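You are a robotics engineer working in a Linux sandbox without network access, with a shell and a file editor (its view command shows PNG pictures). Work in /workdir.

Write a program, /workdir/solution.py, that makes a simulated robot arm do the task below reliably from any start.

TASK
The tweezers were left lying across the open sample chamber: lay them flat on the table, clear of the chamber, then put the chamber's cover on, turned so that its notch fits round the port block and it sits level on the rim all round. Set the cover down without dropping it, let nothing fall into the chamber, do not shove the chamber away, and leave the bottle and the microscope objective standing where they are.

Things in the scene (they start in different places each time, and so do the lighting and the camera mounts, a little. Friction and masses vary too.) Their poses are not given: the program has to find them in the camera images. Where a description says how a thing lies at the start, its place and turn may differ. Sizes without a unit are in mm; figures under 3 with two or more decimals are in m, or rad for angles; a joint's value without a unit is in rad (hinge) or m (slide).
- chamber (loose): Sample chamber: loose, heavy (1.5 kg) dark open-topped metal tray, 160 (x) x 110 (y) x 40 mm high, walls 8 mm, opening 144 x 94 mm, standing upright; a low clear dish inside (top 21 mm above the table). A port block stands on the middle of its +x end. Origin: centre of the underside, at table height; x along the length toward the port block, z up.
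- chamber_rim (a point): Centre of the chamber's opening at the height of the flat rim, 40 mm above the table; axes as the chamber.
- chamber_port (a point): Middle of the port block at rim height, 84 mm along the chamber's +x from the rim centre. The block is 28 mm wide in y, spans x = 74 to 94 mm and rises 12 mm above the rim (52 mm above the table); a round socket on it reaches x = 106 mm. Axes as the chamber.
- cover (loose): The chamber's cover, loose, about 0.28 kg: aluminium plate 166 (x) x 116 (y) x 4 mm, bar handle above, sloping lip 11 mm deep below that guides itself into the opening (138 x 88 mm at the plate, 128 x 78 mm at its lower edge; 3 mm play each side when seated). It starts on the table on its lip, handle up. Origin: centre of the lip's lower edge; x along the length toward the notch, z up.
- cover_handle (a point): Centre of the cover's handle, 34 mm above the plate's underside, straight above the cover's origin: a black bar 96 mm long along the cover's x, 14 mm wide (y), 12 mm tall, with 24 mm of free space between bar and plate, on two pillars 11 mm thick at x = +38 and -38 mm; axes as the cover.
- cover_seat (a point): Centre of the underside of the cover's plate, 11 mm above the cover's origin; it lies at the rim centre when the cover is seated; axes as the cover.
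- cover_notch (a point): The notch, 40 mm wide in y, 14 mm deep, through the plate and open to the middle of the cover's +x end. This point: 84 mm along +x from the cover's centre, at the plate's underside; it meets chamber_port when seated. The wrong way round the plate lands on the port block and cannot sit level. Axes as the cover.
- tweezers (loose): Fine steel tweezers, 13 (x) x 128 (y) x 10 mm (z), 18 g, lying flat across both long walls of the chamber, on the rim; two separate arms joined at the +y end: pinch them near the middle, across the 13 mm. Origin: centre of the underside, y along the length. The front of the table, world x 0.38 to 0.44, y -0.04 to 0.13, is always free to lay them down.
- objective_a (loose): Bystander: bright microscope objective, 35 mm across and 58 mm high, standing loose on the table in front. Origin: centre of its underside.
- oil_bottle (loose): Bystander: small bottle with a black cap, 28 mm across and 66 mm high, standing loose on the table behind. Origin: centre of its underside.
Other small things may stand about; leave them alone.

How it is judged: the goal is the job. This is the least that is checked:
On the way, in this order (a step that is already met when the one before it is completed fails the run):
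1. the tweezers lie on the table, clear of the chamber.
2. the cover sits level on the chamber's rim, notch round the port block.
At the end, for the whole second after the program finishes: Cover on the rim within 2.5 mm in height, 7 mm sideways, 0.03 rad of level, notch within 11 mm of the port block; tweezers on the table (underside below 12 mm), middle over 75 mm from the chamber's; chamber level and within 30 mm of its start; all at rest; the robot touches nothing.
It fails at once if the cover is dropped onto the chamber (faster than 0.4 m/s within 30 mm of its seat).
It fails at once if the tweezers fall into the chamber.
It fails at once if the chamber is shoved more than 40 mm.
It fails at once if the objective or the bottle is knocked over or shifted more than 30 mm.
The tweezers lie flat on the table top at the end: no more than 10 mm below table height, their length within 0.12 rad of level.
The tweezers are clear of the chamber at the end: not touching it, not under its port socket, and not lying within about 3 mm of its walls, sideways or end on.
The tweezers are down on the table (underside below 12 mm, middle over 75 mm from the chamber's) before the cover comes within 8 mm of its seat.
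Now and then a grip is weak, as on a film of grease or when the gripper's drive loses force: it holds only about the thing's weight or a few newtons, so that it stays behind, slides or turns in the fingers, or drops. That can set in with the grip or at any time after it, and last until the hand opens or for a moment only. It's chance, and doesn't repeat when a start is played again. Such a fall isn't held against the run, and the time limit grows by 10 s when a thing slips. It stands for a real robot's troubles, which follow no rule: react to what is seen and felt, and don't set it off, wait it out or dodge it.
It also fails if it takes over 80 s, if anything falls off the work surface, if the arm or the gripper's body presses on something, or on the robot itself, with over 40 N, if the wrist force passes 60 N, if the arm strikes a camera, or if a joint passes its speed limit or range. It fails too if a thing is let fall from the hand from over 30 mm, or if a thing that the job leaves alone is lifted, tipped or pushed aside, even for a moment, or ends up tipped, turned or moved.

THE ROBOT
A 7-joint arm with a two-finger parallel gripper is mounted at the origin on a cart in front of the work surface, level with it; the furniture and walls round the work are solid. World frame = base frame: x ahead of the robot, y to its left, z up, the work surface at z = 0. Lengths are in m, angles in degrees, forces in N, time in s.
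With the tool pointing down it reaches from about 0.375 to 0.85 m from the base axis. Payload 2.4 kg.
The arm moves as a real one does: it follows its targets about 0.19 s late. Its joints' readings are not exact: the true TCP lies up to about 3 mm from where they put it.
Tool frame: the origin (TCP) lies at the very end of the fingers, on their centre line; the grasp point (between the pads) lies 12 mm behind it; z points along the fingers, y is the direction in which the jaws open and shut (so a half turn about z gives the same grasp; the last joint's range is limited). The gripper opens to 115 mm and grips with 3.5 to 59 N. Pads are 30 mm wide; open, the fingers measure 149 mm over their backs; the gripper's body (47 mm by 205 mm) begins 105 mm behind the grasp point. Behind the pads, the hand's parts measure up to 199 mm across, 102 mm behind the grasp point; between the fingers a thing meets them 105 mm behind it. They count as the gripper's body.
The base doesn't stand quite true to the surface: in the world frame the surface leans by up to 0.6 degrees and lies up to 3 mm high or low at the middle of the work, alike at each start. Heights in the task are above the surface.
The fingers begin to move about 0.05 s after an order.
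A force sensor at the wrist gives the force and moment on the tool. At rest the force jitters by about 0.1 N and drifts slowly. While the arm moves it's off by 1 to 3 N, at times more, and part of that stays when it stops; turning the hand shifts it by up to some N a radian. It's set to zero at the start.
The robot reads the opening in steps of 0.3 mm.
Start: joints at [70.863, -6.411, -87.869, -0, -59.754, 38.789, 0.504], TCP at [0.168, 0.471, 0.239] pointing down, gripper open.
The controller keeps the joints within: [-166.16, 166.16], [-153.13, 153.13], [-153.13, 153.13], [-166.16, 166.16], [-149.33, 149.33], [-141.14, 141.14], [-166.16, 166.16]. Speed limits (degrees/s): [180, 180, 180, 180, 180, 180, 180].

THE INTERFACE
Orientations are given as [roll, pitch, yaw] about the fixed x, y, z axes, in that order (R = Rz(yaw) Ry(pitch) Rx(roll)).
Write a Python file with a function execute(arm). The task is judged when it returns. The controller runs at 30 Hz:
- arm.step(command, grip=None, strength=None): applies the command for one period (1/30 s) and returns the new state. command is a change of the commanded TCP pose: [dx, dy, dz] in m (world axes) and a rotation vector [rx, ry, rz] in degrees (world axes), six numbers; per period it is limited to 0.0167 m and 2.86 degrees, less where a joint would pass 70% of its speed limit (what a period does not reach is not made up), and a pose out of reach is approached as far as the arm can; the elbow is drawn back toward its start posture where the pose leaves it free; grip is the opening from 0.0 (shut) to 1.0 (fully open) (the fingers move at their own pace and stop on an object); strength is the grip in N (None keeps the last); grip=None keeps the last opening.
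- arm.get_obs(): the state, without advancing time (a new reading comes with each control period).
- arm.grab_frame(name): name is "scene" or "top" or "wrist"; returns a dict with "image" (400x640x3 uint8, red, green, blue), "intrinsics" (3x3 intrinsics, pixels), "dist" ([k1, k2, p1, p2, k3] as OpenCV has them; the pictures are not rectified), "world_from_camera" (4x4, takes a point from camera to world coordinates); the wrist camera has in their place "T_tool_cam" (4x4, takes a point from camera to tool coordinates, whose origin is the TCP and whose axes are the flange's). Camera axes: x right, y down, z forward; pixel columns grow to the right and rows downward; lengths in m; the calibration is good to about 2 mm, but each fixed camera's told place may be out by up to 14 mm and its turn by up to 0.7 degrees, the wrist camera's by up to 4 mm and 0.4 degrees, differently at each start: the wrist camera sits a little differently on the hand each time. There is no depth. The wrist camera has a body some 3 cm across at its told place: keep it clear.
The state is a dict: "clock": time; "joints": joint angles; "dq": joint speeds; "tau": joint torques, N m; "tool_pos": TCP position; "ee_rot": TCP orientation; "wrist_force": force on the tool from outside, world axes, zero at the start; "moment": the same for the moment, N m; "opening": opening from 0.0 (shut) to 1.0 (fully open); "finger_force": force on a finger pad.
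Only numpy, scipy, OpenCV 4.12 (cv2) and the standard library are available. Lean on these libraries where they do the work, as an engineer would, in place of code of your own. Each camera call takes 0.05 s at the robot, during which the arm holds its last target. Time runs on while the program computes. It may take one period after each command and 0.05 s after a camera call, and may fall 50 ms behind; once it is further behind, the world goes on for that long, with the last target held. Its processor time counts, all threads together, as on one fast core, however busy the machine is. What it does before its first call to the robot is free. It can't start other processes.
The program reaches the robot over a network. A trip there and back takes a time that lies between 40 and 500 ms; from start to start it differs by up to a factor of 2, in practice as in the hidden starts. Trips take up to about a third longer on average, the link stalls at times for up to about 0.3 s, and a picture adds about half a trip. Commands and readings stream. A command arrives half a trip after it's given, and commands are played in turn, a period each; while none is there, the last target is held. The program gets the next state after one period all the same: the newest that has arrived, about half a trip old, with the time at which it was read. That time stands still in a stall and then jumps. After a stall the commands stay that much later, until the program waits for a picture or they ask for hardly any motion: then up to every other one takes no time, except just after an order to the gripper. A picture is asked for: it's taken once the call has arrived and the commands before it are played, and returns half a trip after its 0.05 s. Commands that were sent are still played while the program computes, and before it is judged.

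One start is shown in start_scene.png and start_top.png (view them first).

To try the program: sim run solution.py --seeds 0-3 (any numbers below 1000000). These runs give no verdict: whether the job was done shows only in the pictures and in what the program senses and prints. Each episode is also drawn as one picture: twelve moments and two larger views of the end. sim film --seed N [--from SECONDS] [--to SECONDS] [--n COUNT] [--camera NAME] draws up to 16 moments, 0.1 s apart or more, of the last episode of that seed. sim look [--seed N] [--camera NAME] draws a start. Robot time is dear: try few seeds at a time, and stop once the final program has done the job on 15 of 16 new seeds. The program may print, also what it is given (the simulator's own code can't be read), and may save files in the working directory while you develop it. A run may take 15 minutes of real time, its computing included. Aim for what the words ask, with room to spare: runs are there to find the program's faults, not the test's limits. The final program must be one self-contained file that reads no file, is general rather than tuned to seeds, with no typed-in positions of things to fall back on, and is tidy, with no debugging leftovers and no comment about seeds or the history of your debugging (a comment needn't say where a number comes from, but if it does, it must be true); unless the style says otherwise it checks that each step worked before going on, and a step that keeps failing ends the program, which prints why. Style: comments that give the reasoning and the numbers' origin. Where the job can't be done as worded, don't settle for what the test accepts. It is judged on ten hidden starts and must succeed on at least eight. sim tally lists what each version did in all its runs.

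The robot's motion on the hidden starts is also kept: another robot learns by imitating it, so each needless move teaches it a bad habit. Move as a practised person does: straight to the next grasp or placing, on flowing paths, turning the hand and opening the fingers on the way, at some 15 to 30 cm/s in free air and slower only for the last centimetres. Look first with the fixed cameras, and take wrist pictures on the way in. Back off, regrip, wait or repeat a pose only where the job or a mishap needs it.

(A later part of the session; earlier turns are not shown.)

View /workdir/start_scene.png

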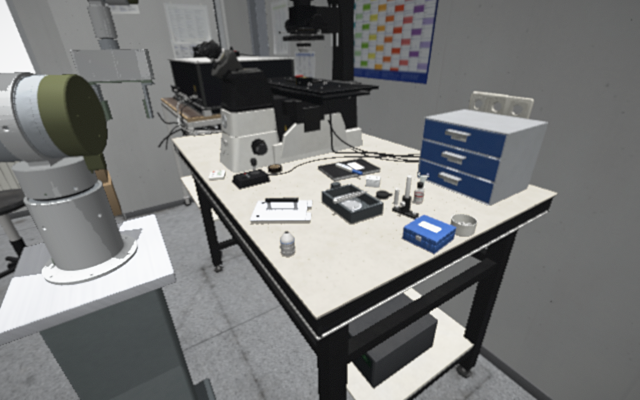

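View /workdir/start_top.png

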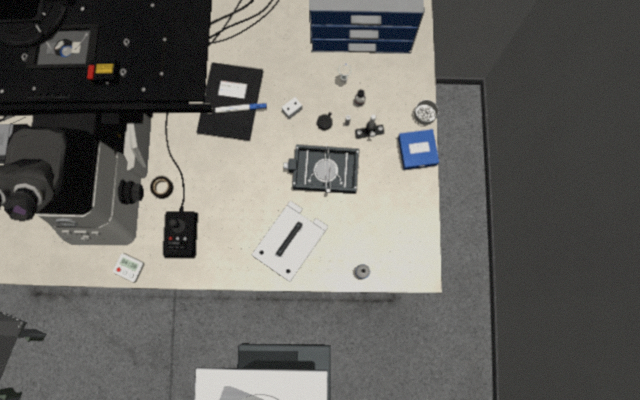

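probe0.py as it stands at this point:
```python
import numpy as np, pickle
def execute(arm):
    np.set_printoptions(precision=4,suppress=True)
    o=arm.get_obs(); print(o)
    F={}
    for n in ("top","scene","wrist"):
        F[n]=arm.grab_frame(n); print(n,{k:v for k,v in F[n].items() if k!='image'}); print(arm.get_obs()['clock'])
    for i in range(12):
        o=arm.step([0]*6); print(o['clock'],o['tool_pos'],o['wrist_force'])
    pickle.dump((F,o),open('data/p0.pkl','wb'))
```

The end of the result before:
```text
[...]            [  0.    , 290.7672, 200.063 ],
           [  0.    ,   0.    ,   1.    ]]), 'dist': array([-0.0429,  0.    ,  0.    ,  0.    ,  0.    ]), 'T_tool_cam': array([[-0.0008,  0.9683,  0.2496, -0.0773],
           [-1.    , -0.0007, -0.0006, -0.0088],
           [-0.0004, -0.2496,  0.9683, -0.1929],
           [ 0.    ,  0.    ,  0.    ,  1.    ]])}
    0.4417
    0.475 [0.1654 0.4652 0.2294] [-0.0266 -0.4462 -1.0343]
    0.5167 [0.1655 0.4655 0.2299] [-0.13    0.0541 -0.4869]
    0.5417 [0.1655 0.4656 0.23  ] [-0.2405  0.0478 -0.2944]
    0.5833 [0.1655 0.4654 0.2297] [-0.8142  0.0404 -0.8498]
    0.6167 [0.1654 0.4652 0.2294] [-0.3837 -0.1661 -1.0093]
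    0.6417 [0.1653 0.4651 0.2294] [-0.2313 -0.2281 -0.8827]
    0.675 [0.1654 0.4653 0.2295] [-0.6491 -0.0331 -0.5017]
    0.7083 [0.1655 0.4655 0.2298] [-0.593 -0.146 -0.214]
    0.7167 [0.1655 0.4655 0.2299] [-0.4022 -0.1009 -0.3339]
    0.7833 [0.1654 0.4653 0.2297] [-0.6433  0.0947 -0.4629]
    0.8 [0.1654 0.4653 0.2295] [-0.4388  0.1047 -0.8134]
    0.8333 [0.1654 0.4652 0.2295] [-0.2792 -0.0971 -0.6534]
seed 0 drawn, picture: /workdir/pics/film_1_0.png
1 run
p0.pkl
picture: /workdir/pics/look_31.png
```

```bash
cd /workdir; python3 -c "
import cv2,numpy as np
ims=[cv2.imread(f'pics/look_{i}.png') for i in range(8,32)]
c=[i[20:320,140:460] for i in ims]
cv2.imwrite('m.png',np.vstack([np.hstack(c[k*6:k*6+6]) for k in range(4)]))"
```

View /workdir/m.png

View /workdir/pics/film_1_0.png

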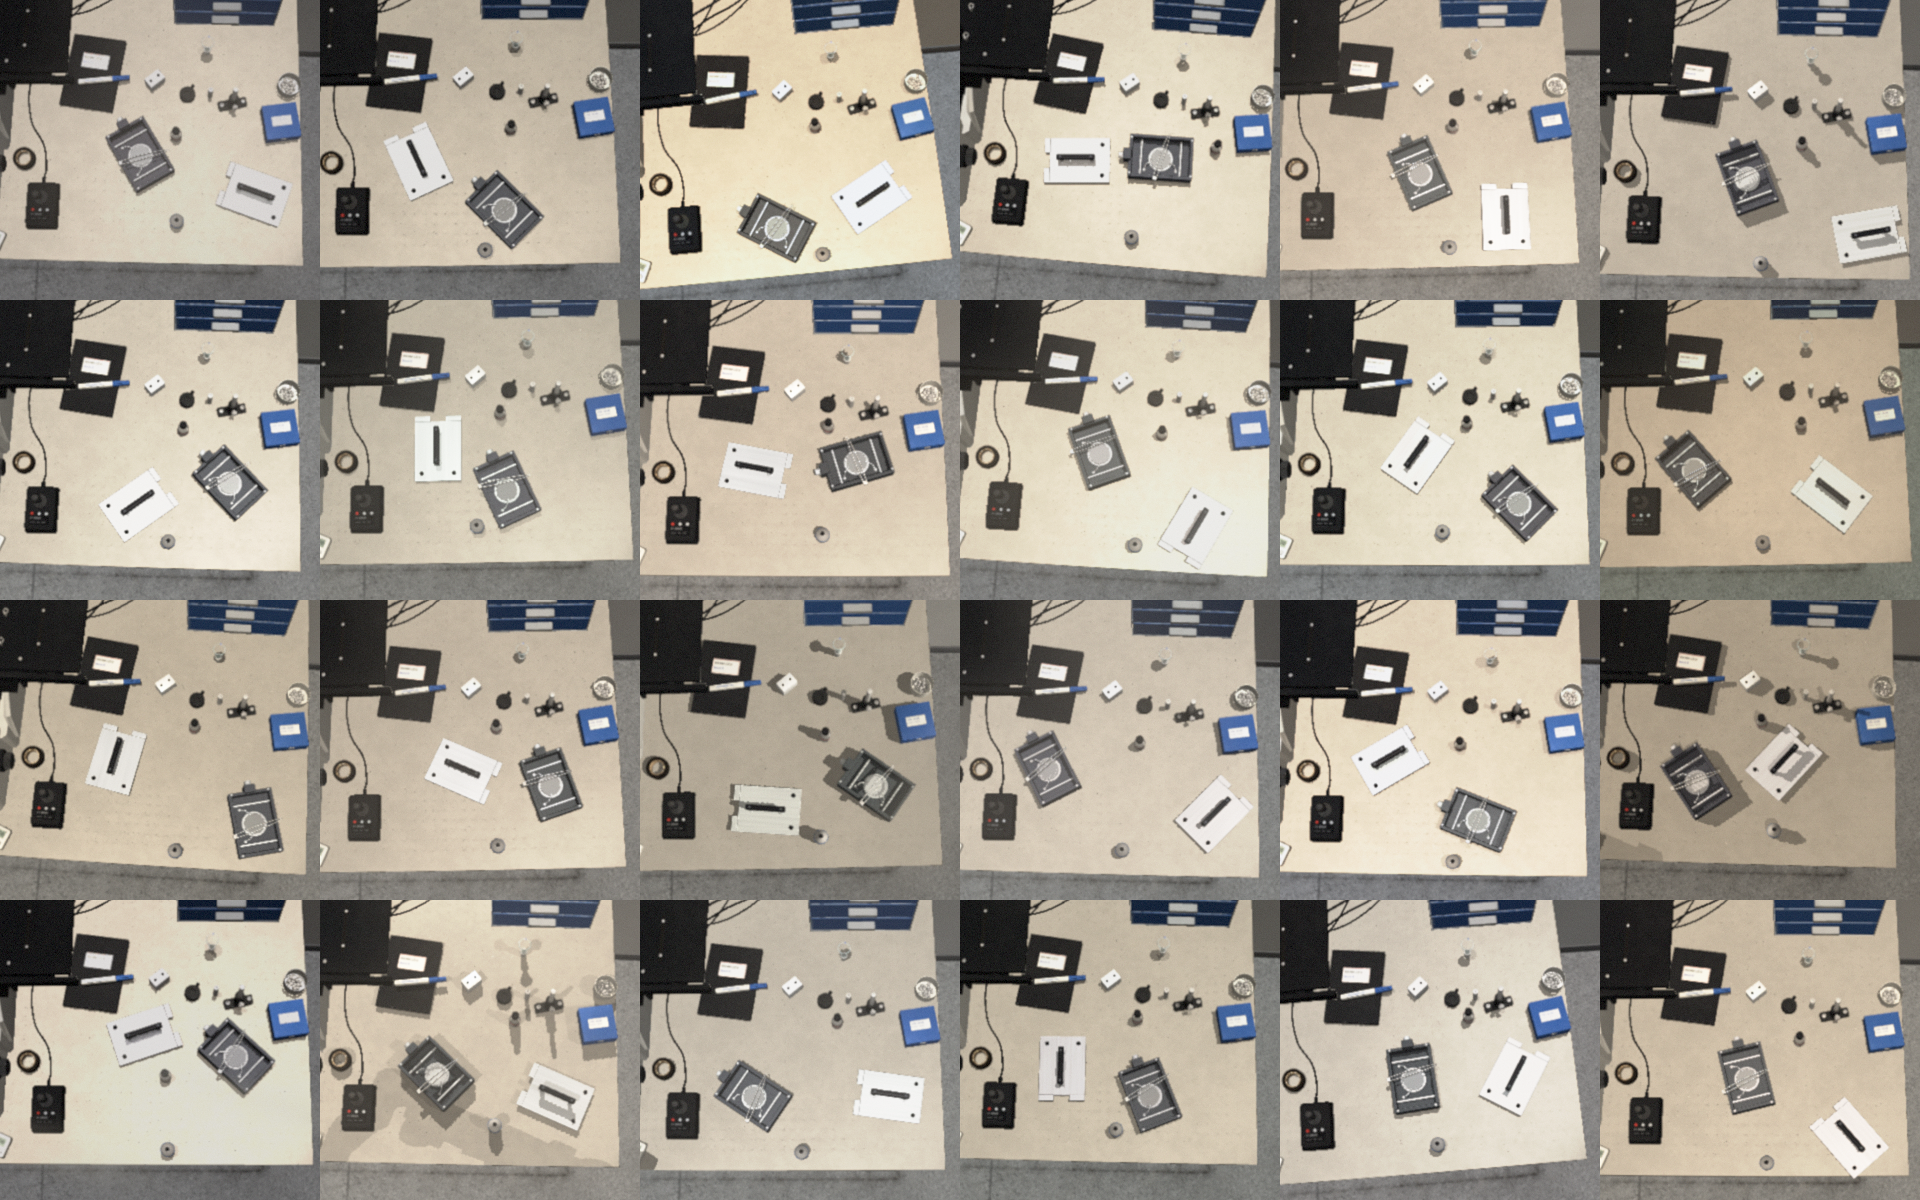

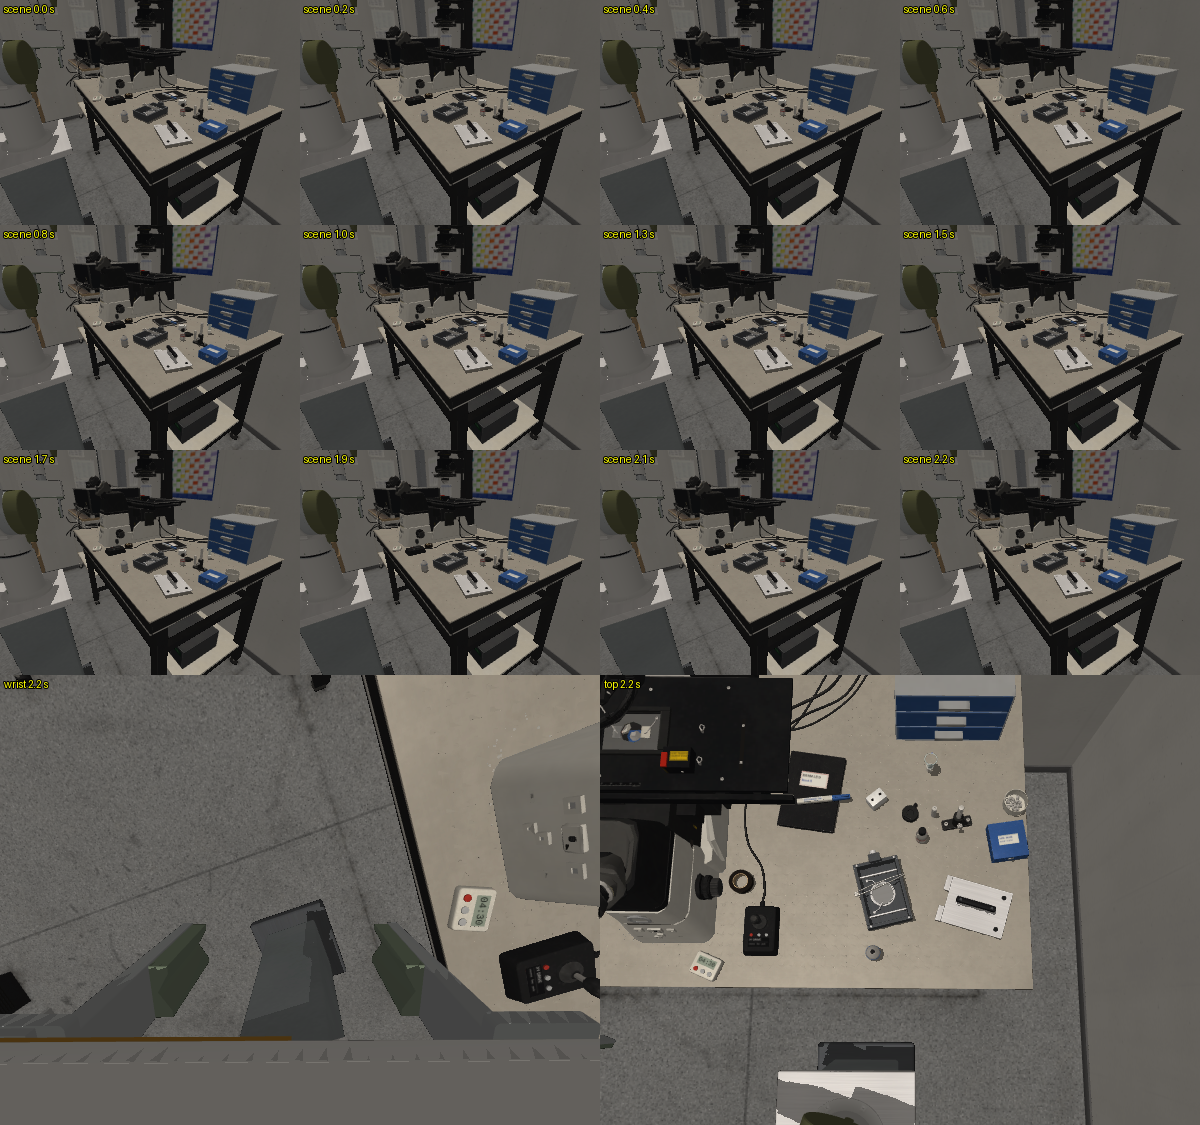

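```bash
cd /workdir; cat > util.py <<'E'
import cv2,numpy as np,pickle
def proj(P,K,d,T):
    Ti=np.linalg.inv(T); c=P@Ti[:3,:3].T+Ti[:3,3]; u=c[...,:2]/c[...,2:]; r=(u**2).sum(-1,keepdims=True)
    return u*(1+d[0]*r)*[K[0,0],K[1,1]]+K[:2,2]
def ortho(img,K,d,T,z,x0,x1,y0,y1,res):
    X,Y=np.meshgrid(np.arange(x1,x0,-res),np.arange(y1,y0,-res),indexing='ij')
    uv=proj(np.stack([X,Y,0*X+z],-1),K,d,T).astype(np.float32)
    return cv2.remap(img,uv[...,0],uv[...,1],cv2.INTER_CUBIC)
E
python3 -c "
from util import *
F,o=pickle.load(open('data/p0.pkl','rb'));f=F['top']
im=ortho(f['image'],f['intrinsics'],f['dist'],f['world_from_camera'],0,0.1,1.0,-.5,.7,.001)[...,::-1].copy()
for x in np.arange(.1,1,.1): cv2.line(im,(0,int((1-x)*1000)),(1200,int((1-x)*1000)),(0,0,255));cv2.putText(im,'%.1f'%x,(0,int((1-x)*1000)),0,.5,(0,255,0))
for y in np.arange(-.5,.7,.1): cv2.line(im,(int((.7-y)*1000),0),(int((.7-y)*1000),900),(0,0,255));cv2.putText(im,'%.1f'%y,(int((.7-y)*1000),20),0,.5,(0,255,0))
cv2.imwrite('m.png',im)
cv2.imwrite('m2.png',cv2.resize(F['scene']['image'][...,::-1],None,fx=2.5,fy=2.5,interpolation=cv2.INTER_CUBIC))
print(np.abs(cv2.imread('pics/look_1.png')[...,::-1].astype(int)-f['image']).mean())
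"
```

View /workdir/m.png

View /workdir/m2.png

```text
2.4343541666666666
```

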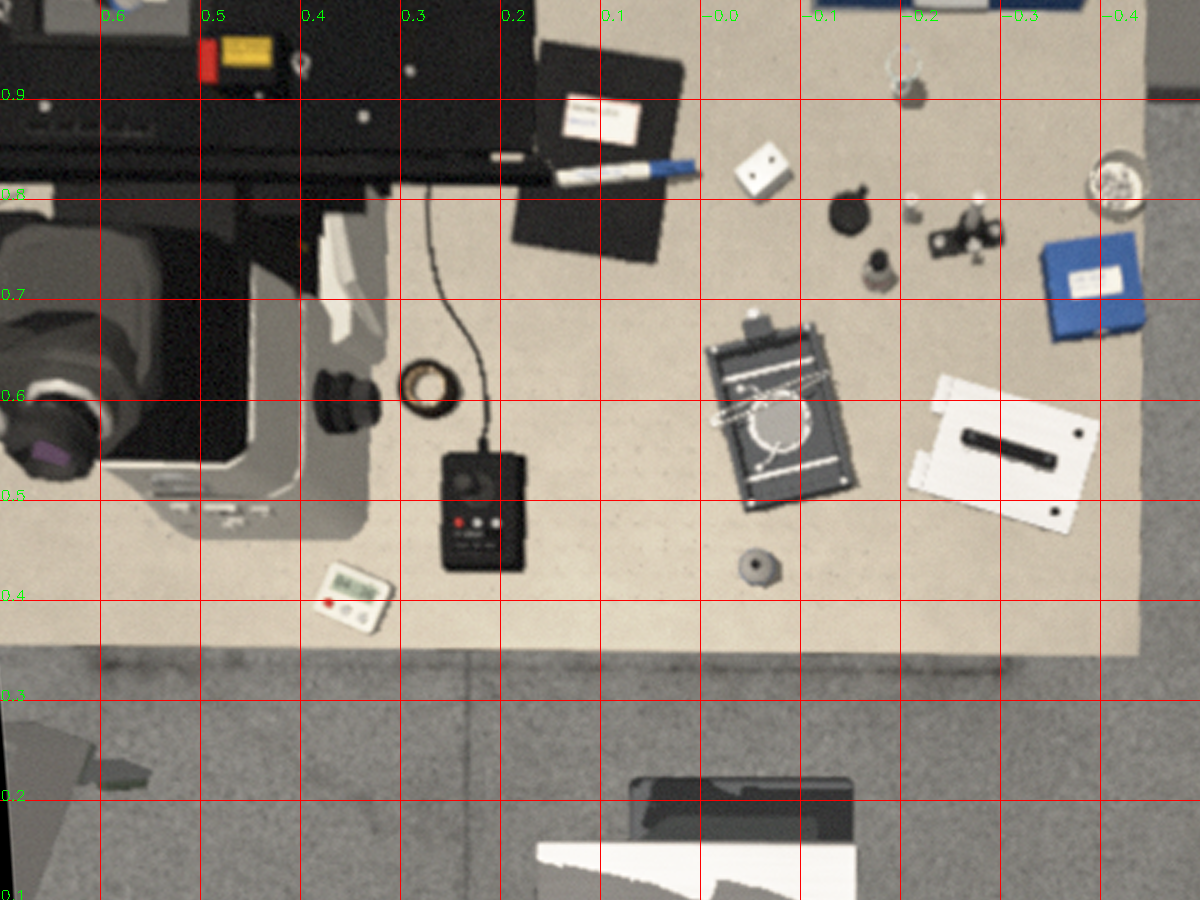

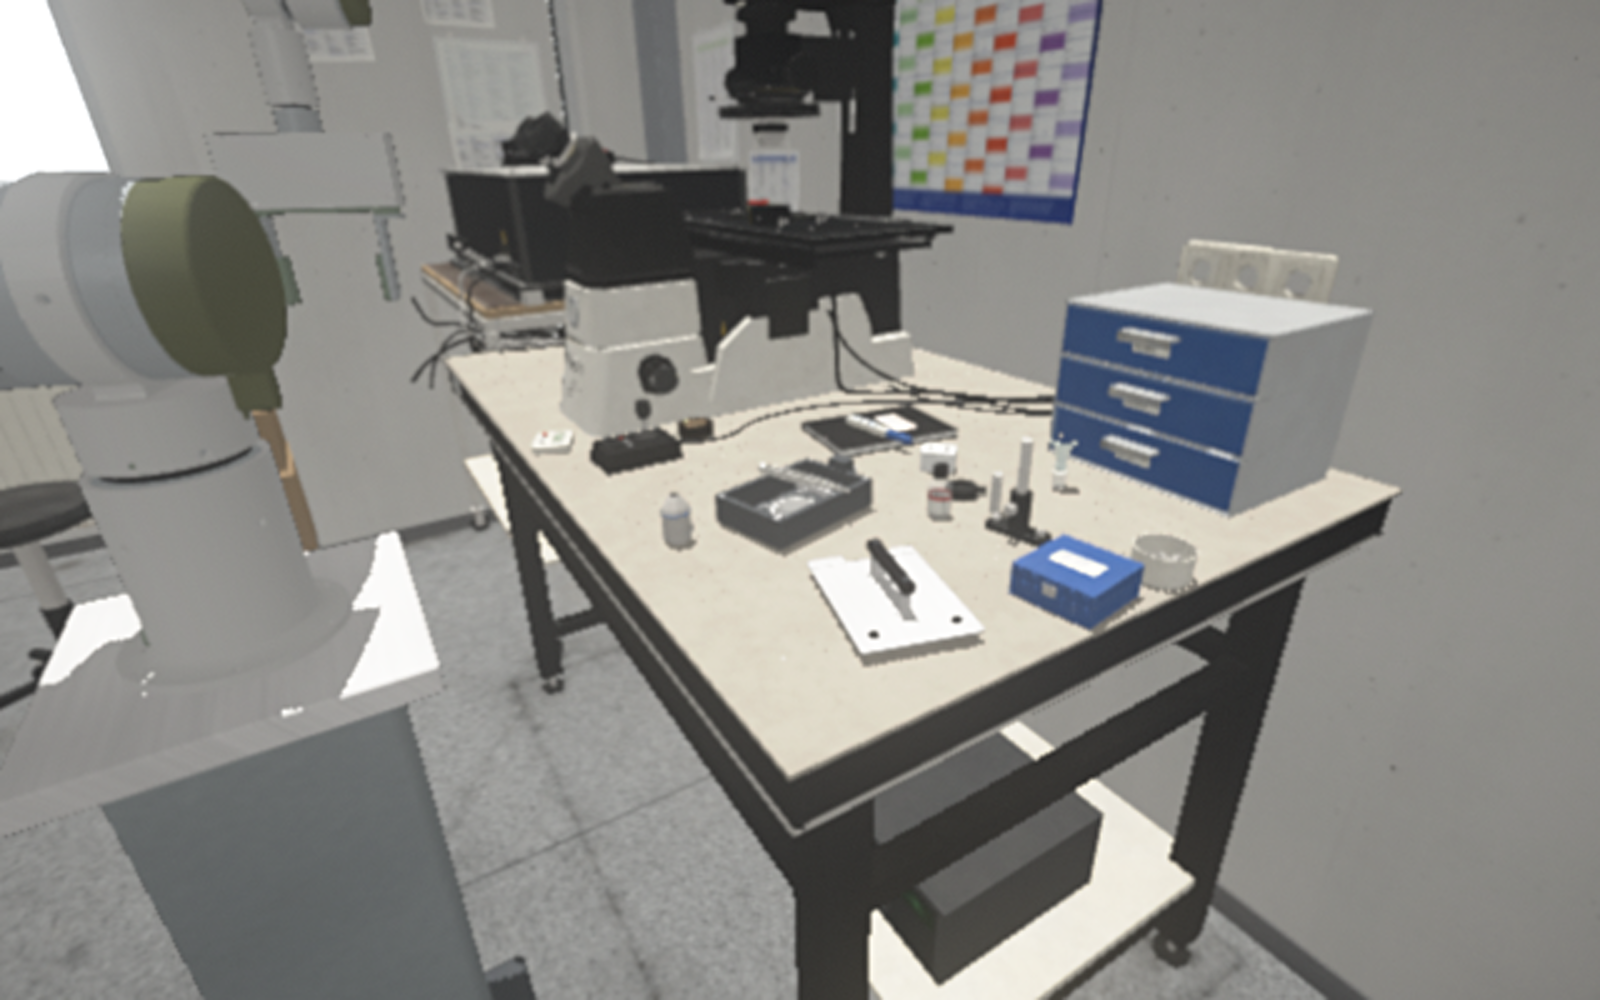

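```bash
cd /workdir; for s in $(seq 30 69); do sim look --seed $s --camera top; done | tail -1
cat > reg.py <<'E'
from util import *
F,o=pickle.load(open('data/p0.pkl','rb'));f=F['top'];s=F['scene']
def ray(f,uv):
    u=cv2.undistortPoints(np.array([[uv]],float),f['intrinsics'],f['dist'])[0,0]; T=f['world_from_camera']; d=T[:3,:3]@[*u,1]; return T[:3,3],d/np.linalg.norm(d)
def tri(a,b):
    A=sum(np.eye(3)-np.outer(d,d) for p,d in (a,b)); B=sum((np.eye(3)-np.outer(d,d))@p for p,d in (a,b)); X=np.linalg.solve(A,B); return X.round(3),np.linalg.norm(np.cross(X-a[0],a[1])).round(4)
cv2.imwrite('m.png',np.vstack([cv2.resize(f['image'][0:160,0:320,::-1],None,fx=5,fy=5,interpolation=cv2.INTER_CUBIC),cv2.resize(s['image'][40:160,200:400,::-1],None,fx=8,fy=8,interpolation=cv2.INTER_CUBIC)]).astype(float).__truediv__(255).__pow__(.6)*255)
sift=cv2.SIFT_create(contrastThreshold=0.02); g0=cv2.cvtColor(f['image'],cv2.COLOR_RGB2GRAY)
m=np.zeros_like(g0); m[40:310,100:470]=255; m[:130,:215]=0;m[:260,:140]=0
k0,d0=sift.detectAndCompute(g0,m); out={}
for i in list(range(1,7))+list(range(8,72)):
    seed=i-1 if i<7 else i-2
    im=cv2.imread(f'pics/look_{i}.png')[...,::-1].copy(); k,d=sift.detectAndCompute(cv2.cvtColor(im,cv2.COLOR_RGB2GRAY),None)
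    ms=[a for a,b in cv2.BFMatcher().knnMatch(d0,d,k=2) if a.distance<.75*b.distance]
    H,inl=cv2.estimateAffine2D(np.float32([k[a.trainIdx].pt for a in ms]),np.float32([k0[a.queryIdx].pt for a in ms]),ransacReprojThreshold=2)
    out[seed]=dict(f,image=cv2.warpAffine(im,H,(640,400),flags=cv2.INTER_CUBIC,borderMode=cv2.BORDER_REPLICATE)); print(inl.sum(),end=' ')
pickle.dump(out,open('data/tops.pkl','wb'))
E
python3 reg.py
```

View /workdir/m.png

```text
picture: /workdir/pics/look_71.png
461 100 112 141 104 79 67 110 101 70 110 83 109 112 83 81 101 105 127 103 52 86 97 76 73 77 99 98 89 117 72 81 108 87 81 140 98 138 119 106 111 121 57 144 67 94 90 127 112 112 128 120 92 95 110 90 93 114 81 118 102 140 101 99 87 92 103 82 71 91 
[ WARN:0@0.117] global loadsave.cpp:1063 imwrite_ Unsupported depth image for selected encoder is fallbacked to CV_8U.
```

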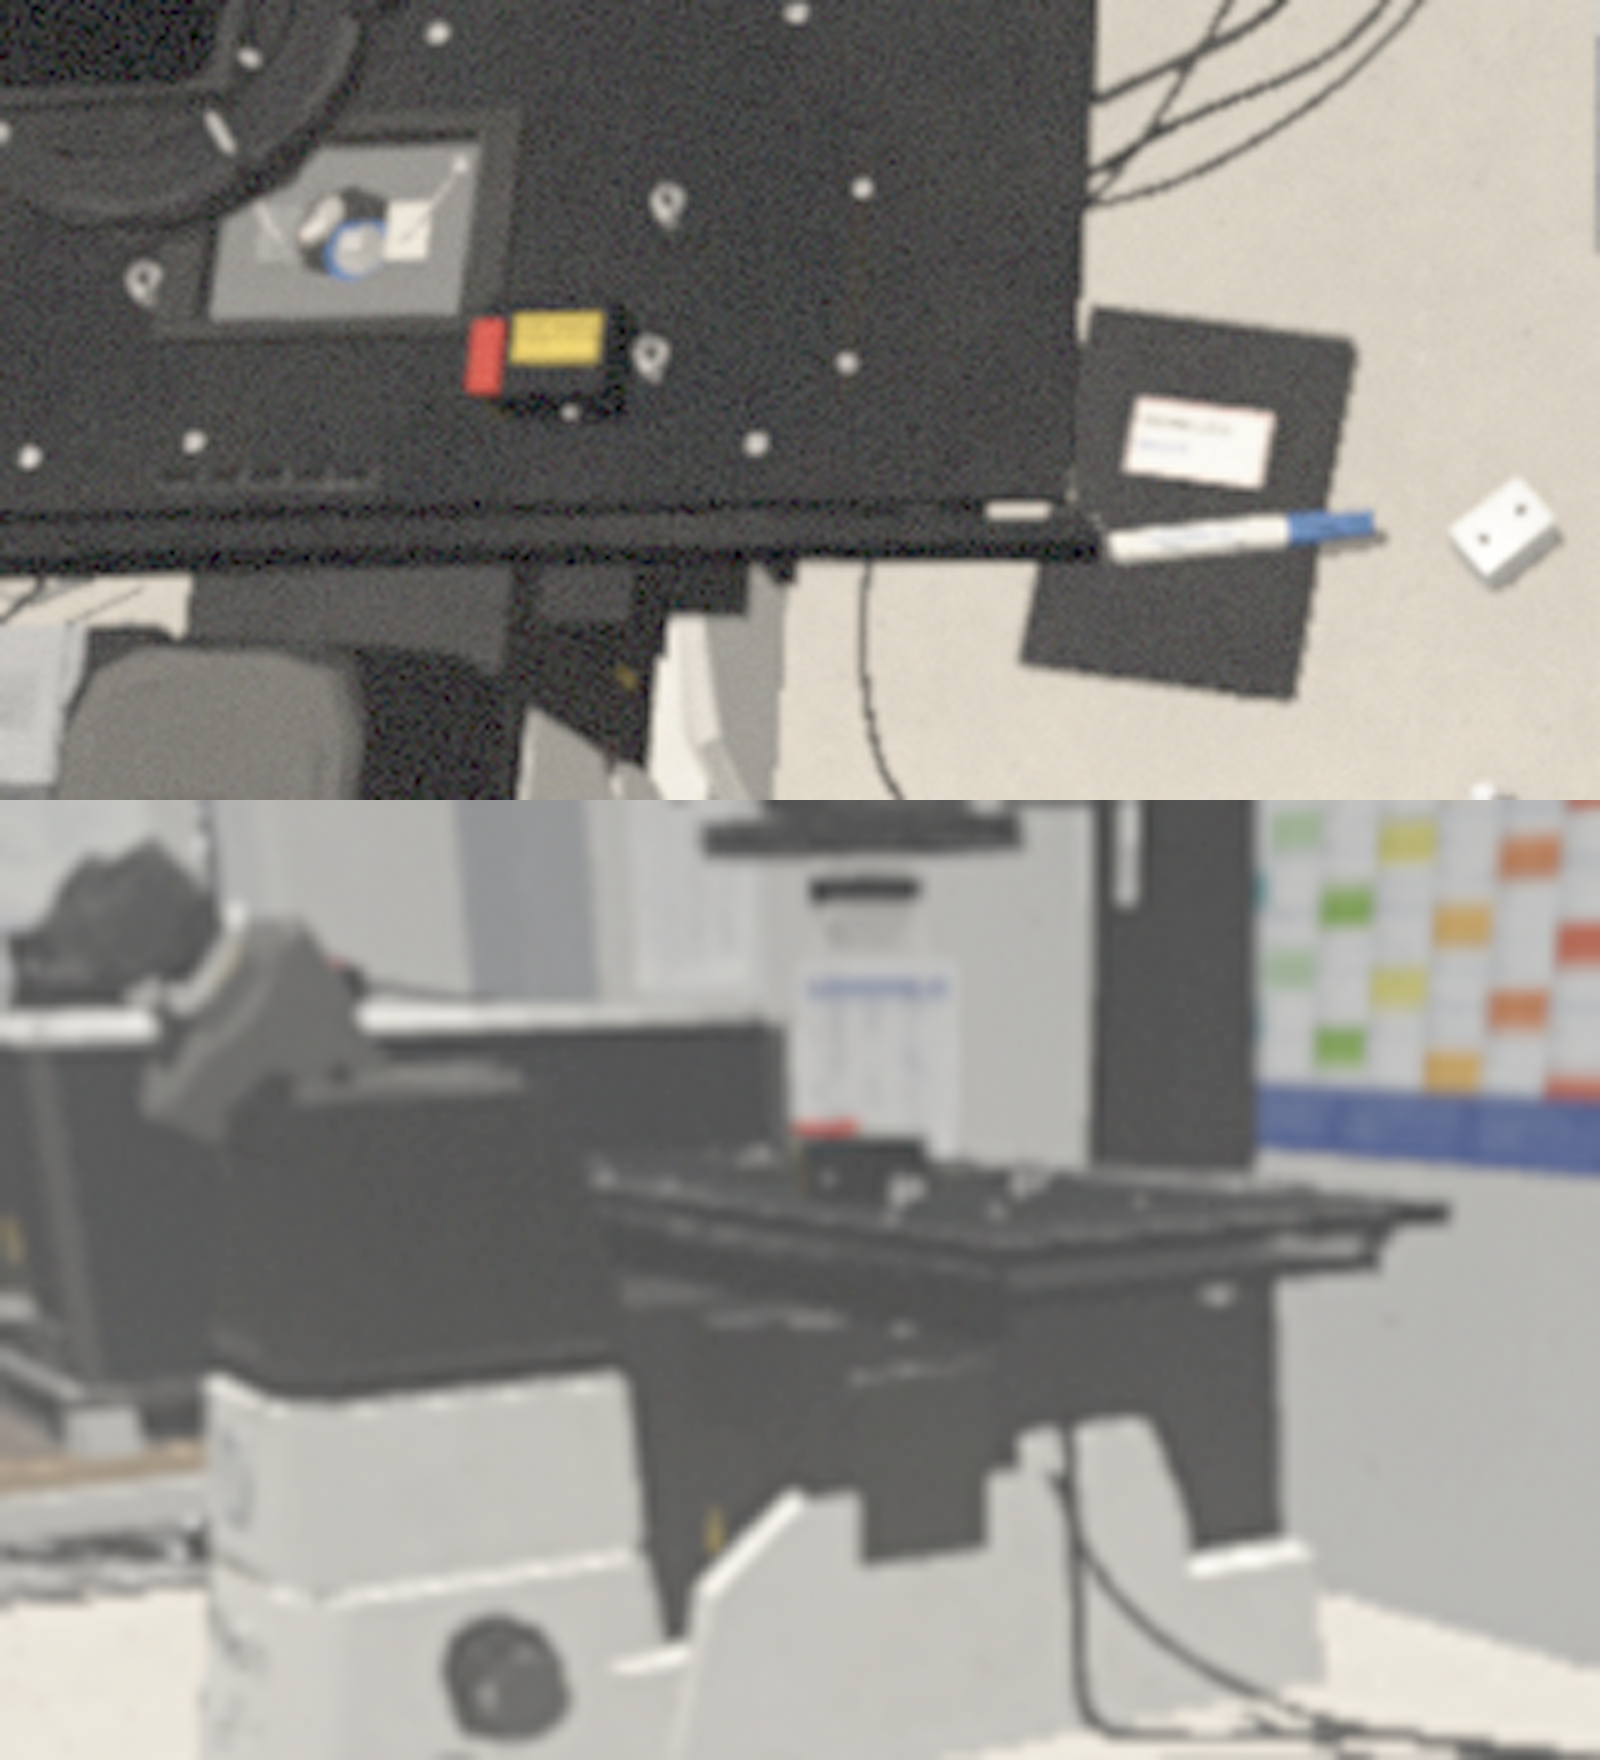

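```bash
cd /workdir; cat > coarse.py <<'E'
import cv2,numpy as np,pickle,time
from util import *
F,o=pickle.load(open('data/p0.pkl','rb'));f=F['top'];s=F['scene']
def ray(f,uv):
    u=cv2.undistortPoints(np.array([[uv]],float),f['intrinsics'],f['dist'])[0,0]; T=f['world_from_camera']; d=T[:3,:3]@[*u,1]; return T[:3,3],d/np.linalg.norm(d)
def tri(a,b):
    A=sum(np.eye(3)-np.outer(d,d) for p,d in (a,b)); B=sum((np.eye(3)-np.outer(d,d))@p for p,d in (a,b)); X=np.linalg.solve(A,B); return X.round(3),np.linalg.norm(np.cross(X-a[0],a[1])).round(4)
print(tri(ray(f,(220,111)),ray(s,(326,99.4))),tri(ray(f,(213,101)),ray(s,(325,95))))
RES=.003;X0,X1,Y0,Y1=.30,.84,-.50,.26
def tmpl(fn,yaw,n):
    g=(np.arange(n*3)-(n*3-1)/2)*RES/3; X,Y=np.meshgrid(-g,-g,indexing='ij'); c,s=np.cos(yaw),np.sin(yaw)
    return cv2.resize(fn((c*X+s*Y)*1e3,(-s*X+c*Y)*1e3).astype(np.float32),(n,n),interpolation=cv2.INTER_AREA)
def ch(x,y):
    t=np.zeros_like(x); t[(abs(x)<92)&(abs(y)<67)]=1; t[(abs(x)<80)&(abs(y)<55)]=-.7; t[(x>79)&(x<94)&(abs(y)<14)]=-1;t[np.hypot(x,y)<25]=.5
    return t
def bar(x,y):
    t=np.zeros_like(x); t[(abs(x)<60)&(abs(y)<35)]=.25; t[(abs(x)<48)&(abs(y)<7)]=-1.3
    return t
TC=[tmpl(ch,a,77) for a in np.radians(np.arange(0,360,6))];TB=[tmpl(bar,a,49) for a in np.radians(np.arange(0,180,6))]
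def best(im,T):
    r=[cv2.minMaxLoc(cv2.matchTemplate(im,t,cv2.TM_CCOEFF_NORMED)) for t in T]; k=int(np.argmax([a[1] for a in r])); u,v=r[k][3]; n=(len(T[0])-1)/2
    return X1-(v+n)*RES,Y1-(u+n)*RES,k*6,r[k][1]
tops=pickle.load(open('data/tops.pkl','rb')); R={}
for sd,f in tops.items():
    t=time.time();g=cv2.cvtColor(f['image'],cv2.COLOR_RGB2GRAY).astype(np.float32)
    a=best(ortho(g,f['intrinsics'],f['dist'],f['world_from_camera'],.03,X0,X1,Y0,Y1,RES),TC)
    b=best(ortho(g,f['intrinsics'],f['dist'],f['world_from_camera'],.048,X0,X1,Y0,Y1,RES),TB)
    print(sd,np.round(a,3),np.round(b,3),round(time.time()-t,2));R[sd]=a,b
pickle.dump(R,open('data/coarse.pkl','wb'))
E
python3 -c "
import numpy as np;np.set_printoptions(suppress=True);exec(open('coarse.py').read())"
```

```text
(array([0.707, 0.083, 0.3  ]), np.float64(0.0073)) (array([0.719, 0.098, 0.314]), np.float64(0.0023))
0 [ 0.573 -0.082 12.     0.525] [ 0.543 -0.301 72.     0.831] 0.05
1 [ 0.597 -0.229 96.     0.457] [ 0.597 -0.034  0.     0.847] 0.05
2 [  0.621  -0.079 348.      0.48 ] [ 0.447 -0.172 90.     0.812] 0.05
3 [ 0.558 -0.259 60.     0.545] [ 0.609  0.083 36.     0.865] 0.05
4 [ 0.585 -0.043 12.     0.599] [  0.504  -0.319 120.      0.902] 0.05
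5 [ 0.462 -0.349  6.     0.515] [ 0.606 -0.022 60.     0.88 ] 0.05
6 [ 0.612 -0.031 30.     0.558] [ 0.519 -0.313 72.     0.781] 0.05
7 [ 0.48  -0.16  42.     0.605] [ 0.606  0.05  24.     0.89 ] 0.05
8 [ 0.468 -0.019 60.     0.611] [  0.522  -0.259 120.      0.907] 0.05
9 [ 0.624 -0.157 90.     0.439] [ 0.603  0.056 96.     0.692] 0.05
10 [ 0.579 -0.049 24.     0.535] [ 0.468 -0.256  0.     0.822] 0.05
11 [ 0.591 -0.04  18.     0.501] [  0.456  -0.337 102.      0.685] 0.05
12 [ 0.558 -0.256 42.     0.55 ] [  0.504  -0.031 126.      0.913] 0.05
13 [ 0.519 -0.133 24.     0.554] [0.633 0.035 0.    0.842] 0.05
14 [  0.624  -0.22  108.      0.492] [ 0.609  0.032 78.     0.881] 0.05
15 [ 0.624 -0.016 24.     0.561] [  0.456  -0.259 150.      0.833] 0.05
16 [ 0.495 -0.262 42.     0.523] [  0.627  -0.013 144.      0.843] 0.05
17 [ 0.579  0.083 42.     0.469] [ 0.516 -0.247 48.     0.765] 0.05
18 [ 0.462 -0.304 12.     0.575] [  0.615   0.05  168.      0.82 ] 0.05
19 [ 0.549 -0.256 18.     0.539] [ 0.597 -0.04  66.     0.84 ] 0.05
20 [  0.702  -0.385 276.      0.47 ] [ 0.492 -0.007 84.     0.794] 0.05
21 [ 0.603  0.095 30.     0.458] [  0.501  -0.319 132.      0.84 ] 0.05
22 [ 0.477 -0.166 66.     0.585] [  0.636   0.056 120.      0.826] 0.05
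23 [ 0.549  0.062 36.     0.472] [  0.609  -0.154 138.      0.707] 0.05
24 [ 0.609 -0.253 48.     0.46 ] [  0.672  -0.025 108.      0.689] 0.05
25 [ 0.573  0.017 48.     0.443] [ 0.522 -0.277 66.     0.704] 0.05
26 [ 0.531  0.032 54.     0.551] [ 0.528 -0.301 78.     0.824] 0.05
27 [ 0.513 -0.166 24.     0.527] [0.582 0.056 0.    0.826] 0.05
28 [ 0.576 -0.031  6.     0.535] [  0.57   -0.28  150.      0.853] 0.05
29 [ 0.585 -0.04  12.     0.587] [ 0.438 -0.289 42.     0.873] 0.05
30 [ 0.51  -0.025 36.     0.506] [  0.507  -0.262 144.      0.712] 0.05
31 [ 0.567 -0.19  60.     0.453] [  0.537   0.041 138.      0.785] 0.05
32 [ 0.444 -0.349  6.     0.505] [ 0.528 -0.001 90.     0.883] 0.05
33 [ 0.591 -0.217 30.     0.456] [ 0.54   0.041 90.     0.82 ] 0.05
34 [ 0.594  0.026 60.     0.511] [  0.495  -0.31  102.      0.83 ] 0.05
35 [ 0.54  -0.316 66.     0.564] [ 0.477 -0.031 84.     0.84 ] 0.05
36 [ 0.582 -0.04  30.     0.527] [  0.501  -0.358 156.      0.86 ] 0.05
37 [ 0.453 -0.214 60.     0.595] [  0.657  -0.058 144.      0.819] 0.05
38 [ 0.501  0.023 60.     0.559] [ 0.549 -0.214 90.     0.825] 0.05
39 [ 0.579 -0.184 54.     0.6  ] [  0.618  -0.004 162.      0.879] 0.05
40 [ 0.492 -0.271  6.     0.536] [ 0.555  0.068 42.     0.846] 0.05
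41 [ 0.579 -0.001 54.     0.52 ] [  0.624  -0.226 174.      0.831] 0.05
42 [ 0.672 -0.058 54.     0.362] [  0.435  -0.259 168.      0.891] 0.05
43 [ 0.489 -0.097 72.     0.61 ] [ 0.513 -0.34  60.     0.863] 0.05
44 [ 0.609  0.071 78.     0.466] [  0.417  -0.322 108.      0.689] 0.05
45 [ 0.513 -0.064 42.     0.539] [ 0.558 -0.256 24.     0.789] 0.05
46 [ 0.663 -0.112 60.     0.484] [  0.465  -0.262 138.      0.846] 0.05
47 [ 0.558  0.023 36.     0.578] [ 0.54  -0.256 84.     0.84 ] 0.05
48 [ 0.498 -0.031 48.     0.483] [  0.543  -0.235 114.      0.784] 0.05
49 [ 0.477  0.047 42.     0.546] [ 0.444 -0.244  6.     0.837] 0.05
50 [  0.549  -0.007 252.      0.487] [ 0.438 -0.205 12.     0.75 ] 0.05
51 [ 0.498 -0.283 36.     0.589] [  0.594  -0.049 120.      0.847] 0.05
52 [ 0.537 -0.304 30.     0.514] [  0.558  -0.013 174.      0.759] 0.05
53 [  0.537  -0.268 102.      0.441] [  0.612  -0.067 174.      0.817] 0.05
54 [ 0.507 -0.322 66.     0.535] [ 0.633 -0.052 90.     0.758] 0.05
55 [ 0.522 -0.247 18.     0.517] [ 0.609  0.005 96.     0.707] 0.05
56 [  0.708  -0.385 150.      0.427] [ 0.54 -0.28 90.    0.7 ] 0.05
57 [ 0.648 -0.043 48.     0.49 ] [  0.582  -0.244 114.      0.862] 0.05
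58 [ 0.459 -0.214 12.     0.515] [ 0.57  -0.058  0.     0.769] 0.05
59 [ 0.51  -0.196 72.     0.624] [  0.666  -0.055 162.      0.838] 0.05
60 [ 0.54  -0.154 90.     0.426] [  0.672   0.002 102.      0.561] 0.05
61 [ 0.546 -0.145 66.     0.576] [  0.585   0.044 162.      0.8  ] 0.05
62 [ 0.507 -0.328 36.     0.578] [ 0.579 -0.04  90.     0.876] 0.05
63 [ 0.474 -0.229 72.     0.481] [  0.636   0.047 174.      0.788] 0.05
64 [ 0.534 -0.205 42.     0.596] [  0.558   0.017 132.      0.82 ] 0.05
65 [ 0.537 -0.286 36.     0.417] [  0.45   -0.049 138.      0.747] 0.05
66 [ 0.543 -0.154 78.     0.576] [  0.615   0.062 162.      0.817] 0.05
67 [ 0.471 -0.199 24.     0.473] [ 0.594  0.089 12.     0.718] 0.05
68 [ 0.6   -0.052 36.     0.449] [ 0.552 -0.259  0.     0.817] 0.05
69 [ 0.546  0.038 84.     0.551] [  0.51   -0.196 132.      0.852] 0.05
```

```bash
cd /workdir; cat > probe1.py <<'E'
import numpy as np, pickle, cv2
from scipy.spatial.transform import Rotation as Ro
from util import *
def execute(arm):
    np.set_printoptions(precision=4,suppress=True)
    tops=pickle.load(open('data/tops.pkl','rb')); C=pickle.load(open('data/coarse.pkl','rb'))
    looks={s:cv2.imread(f'pics/look_{s+1 if s<6 else s+2}.png')[...,::-1].astype(int) for s in (0,7,25)}
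    top=arm.grab_frame('top'); sd=min(looks,key=lambda s:np.abs(looks[s]-top['image']).mean()); ch,cv=C[sd]
    log=[];pics=[('top',top,None),('scene',arm.grab_frame('scene'),None),('w0',arm.grab_frame('wrist'),arm.get_obs())]
    o=arm.get_obs(); cur=np.r_[o['tool_pos'],o['ee_rot'][2]%360]
    def st(d,g=None):
        o=arm.step([*d[:3],0,0,d[3]],g); cur[:]+=d; log.append((cur.copy(),o))
    def mv(to,T,via=None,g=None):
        a=cur.copy();to=np.array(to);via=(a+to)/2 if via is None else np.array([*via,(a[3]+to[3])/2]);n=int(T*30)
        for i in range(1,n+1):
            t=i/n;s=t*t*(3-2*t); st((1-s)**2*a+2*s*(1-s)*via+s*s*to-cur,g)
    def pic(n,w=25):
        for i in range(w): st(np.zeros(4))
        pics.append((n,arm.grab_frame('wrist'),arm.get_obs())); o=arm.get_obs(); print(n,o['clock'],cur,o['tool_pos']-cur[:3],o['ee_rot'],o['joints'].round(1),o['wrist_force'])
    mv([ch[0],ch[1],.15,ch[2]+90],3.6,(.36,.12,.23)); pic('ch15')
    mv([ch[0],ch[1],.095,ch[2]+90],.7,g=.33); pic('ch9')
    mv([.41,.045,.11,90],1.6); pic('lay')
    pics.append(('top2',arm.grab_frame('top'),None))
    y=cv[2] if cv[2]>45 else cv[2]+180
    mv([cv[0],cv[1],.12,y],3.2); pic('cv12')
    mv([cv[0],cv[1],.08,y],.7,g=0); pic('cv8',35)
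    mv([ch[0],ch[1],.12,ch[2]+180],3.5,g=.5); pic('chb')
    pickle.dump((pics,log),open(f'data/p1_{sd}.pkl','wb'))
E
sim run probe1.py --seeds 0,7,25 || sim run probe1.py --seeds 0
```

```text
seed 0: stopped at 0.00 s: the program stopped with an error, or used up its computing time (0.0 s)
  peaks (forces smoothed over 0.04 s; joint_speed as a share of its limit): {'wrist_N': 0.0, 'joint_speed': 0.0}
  printed:
    Traceback (most recent call last):
      File "/workdir/probe1.py", line 3, in <module>
        from util import *
    ModuleNotFoundError: No module named 'util'
seed 7: stopped at 0.00 s: the program stopped with an error, or used up its computing time (0.0 s)
  peaks (forces smoothed over 0.04 s; joint_speed as a share of its limit): {'wrist_N': 0.0, 'joint_speed': 0.0}
  printed:
    Traceback (most recent call last):
      File "/workdir/probe1.py", line 3, in <module>
        from util import *
    ModuleNotFoundError: No module named 'util'
seed 25: stopped at 0.00 s: the program stopped with an error, or used up its computing time (0.0 s)
  peaks (forces smoothed over 0.04 s; joint_speed as a share of its limit): {'wrist_N': 0.0, 'joint_speed': 0.0}
  printed:
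    Traceback (most recent call last):
      File "/workdir/probe1.py", line 3, in <module>
        from util import *
    ModuleNotFoundError: No module named 'util'
3 run
```

```bash
cd /workdir; sed -i '/from util/d' probe1.py; sim run probe1.py --seeds 0,7,25
```

```text
seed 0: ran (21.53 s)
  peaks (forces smoothed over 0.04 s; joint_speed as a share of its limit): {'wrist_N': 1.32, 'joint_speed': 0.23}
  printed:
    ch15 5.0333 [  0.573  -0.082   0.15  102.   ] [0.0027 0.0058 0.0093] [-179.9957    0.0015  101.9937] [ -7.1   7.6 -83.4  -0.  -52.1  36.9  70.9] [ 0.3012 -7.0826 -0.4771]
    ch9 6.725 [  0.573  -0.082   0.095 102.   ] [0.0029 0.0058 0.0093] [179.9899   0.0071 101.9926] [ -7.1   9.6 -87.4  -0.  -50.1  32.9  70.9] [ 0.5627 -6.9955 -0.2972]
    lay 9.325 [ 0.41   0.045  0.11  90.   ] [0.0029 0.0058 0.0092] [179.9678  -0.0009  89.9901] [   7.6  -17.8 -110.5   -0.   -61.6   25.7   97.6] [-0.2876 -7.3254 -0.3092]
    cv12 13.6667 [ 0.543 -0.301  0.12  72.   ] [0.0028 0.0058 0.0093] [179.9983   0.0029  71.9944] [-28.   14.8 -79.   -0.  -48.7  37.5  80. ] [-1.5001 -7.2753 -0.3253]
    cv8 15.7 [ 0.543 -0.301  0.08  72.   ] [0.0031 0.0056 0.0092] [179.9412   0.0138  71.9937] [-28.   16.4 -81.6  -0.  -47.4  34.5  80. ] [-1.4627 -7.3501 -0.303 ]
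    chb 20.2083 [  0.573  -0.082   0.12  192.   ] [0.0027 0.0058 0.0092] [ 179.9988   -0.0117 -168.0068] [ -7.1   8.7 -85.6  -0.  -51.2  34.5 -19.1] [ 2.6163 -2.1319 -0.2213]
seed 7: ran (22.12 s)
  peaks (forces smoothed over 0.04 s; joint_speed as a share of its limit): {'wrist_N': 1.6, 'joint_speed': 0.34}
  printed:
    ch15 5.2333 [  0.48  -0.16   0.15 132.  ] [0.0024 0.0052 0.0086] [-179.9782    0.005   131.9936] [-17.3  -4.1 -94.7  -0.  -56.6  32.8  30.7] [-1.3801 -1.8612 -0.1366]
    ch9 6.9917 [  0.48   -0.16    0.095 132.   ] [0.0026 0.0054 0.0086] [179.9944   0.0011 131.99  ] [-17.3  -2.1 -99.1   0.  -54.3  28.7  30.7] [-1.1927 -2.0606 -0.0939]
    lay 9.6417 [ 0.41   0.045  0.11  90.   ] [0.0028 0.0054 0.0086] [179.9631  -0.0084  89.9888] [   7.6  -17.9 -110.7    0.   -61.4   25.8   97.6] [-2.219  -1.5205 -0.3484]
    cv12 14.125 [  0.606   0.05    0.12  204.   ] [0.0026 0.0054 0.0086] [ 179.9954   -0.0027 -156.011 ] [  5.6  13.3 -80.7   0.  -49.2  36.7 -18.4] [-0.1554 -1.0515 -0.4887]
    cv8 16.2167 [  0.606   0.05    0.08  204.   ] [0.003  0.0054 0.0086] [-179.9837    0.0583 -156.0108] [  5.6  15.  -83.3   0.  -47.8  33.8 -18.4] [-0.3086 -1.171  -0.3702]
    chb 20.7583 [  0.48  -0.16   0.12 222.  ] [0.0027 0.0054 0.0085] [-179.9737    0.0208 -138.008 ] [-17.3  -3.  -97.1   0.  -55.6  30.3 -59.3] [-0.0043 -0.7596 -0.2896]
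seed 25: ran (21.48 s)
  peaks (forces smoothed over 0.04 s; joint_speed as a share of its limit): {'wrist_N': 1.23, 'joint_speed': 0.31}
  printed:
    ch15 4.9833 [  0.573   0.017   0.15  138.   ] [0.0026 0.0054 0.0087] [-179.9951   -0.0026  137.989 ] [  2.7   6.9 -84.2  -0.  -52.4  36.6  44.7] [-0.3656  0.532  -0.0639]
    ch9 6.675 [  0.573   0.017   0.095 138.   ] [0.0027 0.0054 0.0087] [179.9952   0.0082 137.9887] [  2.7   8.9 -88.2  -0.  -50.3  32.5  44.7] [-0.269   0.1685 -0.1589]
    lay 9.2917 [ 0.41   0.045  0.11  90.   ] [0.0029 0.0054 0.0086] [179.9484  -0.0048  89.9887] [   7.6  -17.8 -110.6   -0.   -61.5   25.6   97.6] [ 0.2865  0.2663 -0.161 ]
    cv12 13.625 [ 0.522 -0.277  0.12  66.   ] [0.0027 0.0054 0.0087] [179.9996   0.0013  66.0132] [-26.9  10.2 -84.1  -0.  -50.3  35.4  87. ] [ 0.161   0.2209 -0.4345]
    cv8 15.675 [ 0.522 -0.277  0.08  66.   ] [0.0029 0.0052 0.0086] [179.9523   0.0044  65.9899] [-26.9  11.9 -86.7  -0.  -48.9  32.4  87.1] [ 0.2304  0.4236 -0.1383]
    chb 20.1583 [  0.573   0.017   0.12  228.   ] [0.0026 0.0054 0.0086] [ 179.9996   -0.0027 -132.0104] [  2.7   7.9 -86.4  -0.  -51.4  34.2 -45.3] [-0.4597  0.1115 -0.3563]
seed 0 drawn, picture: /workdir/pics/film_7_0.png
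seed 7 drawn, picture: /workdir/pics/film_7_7.png
seed 25 drawn, picture: /workdir/pics/film_7_25.png
3 run
```

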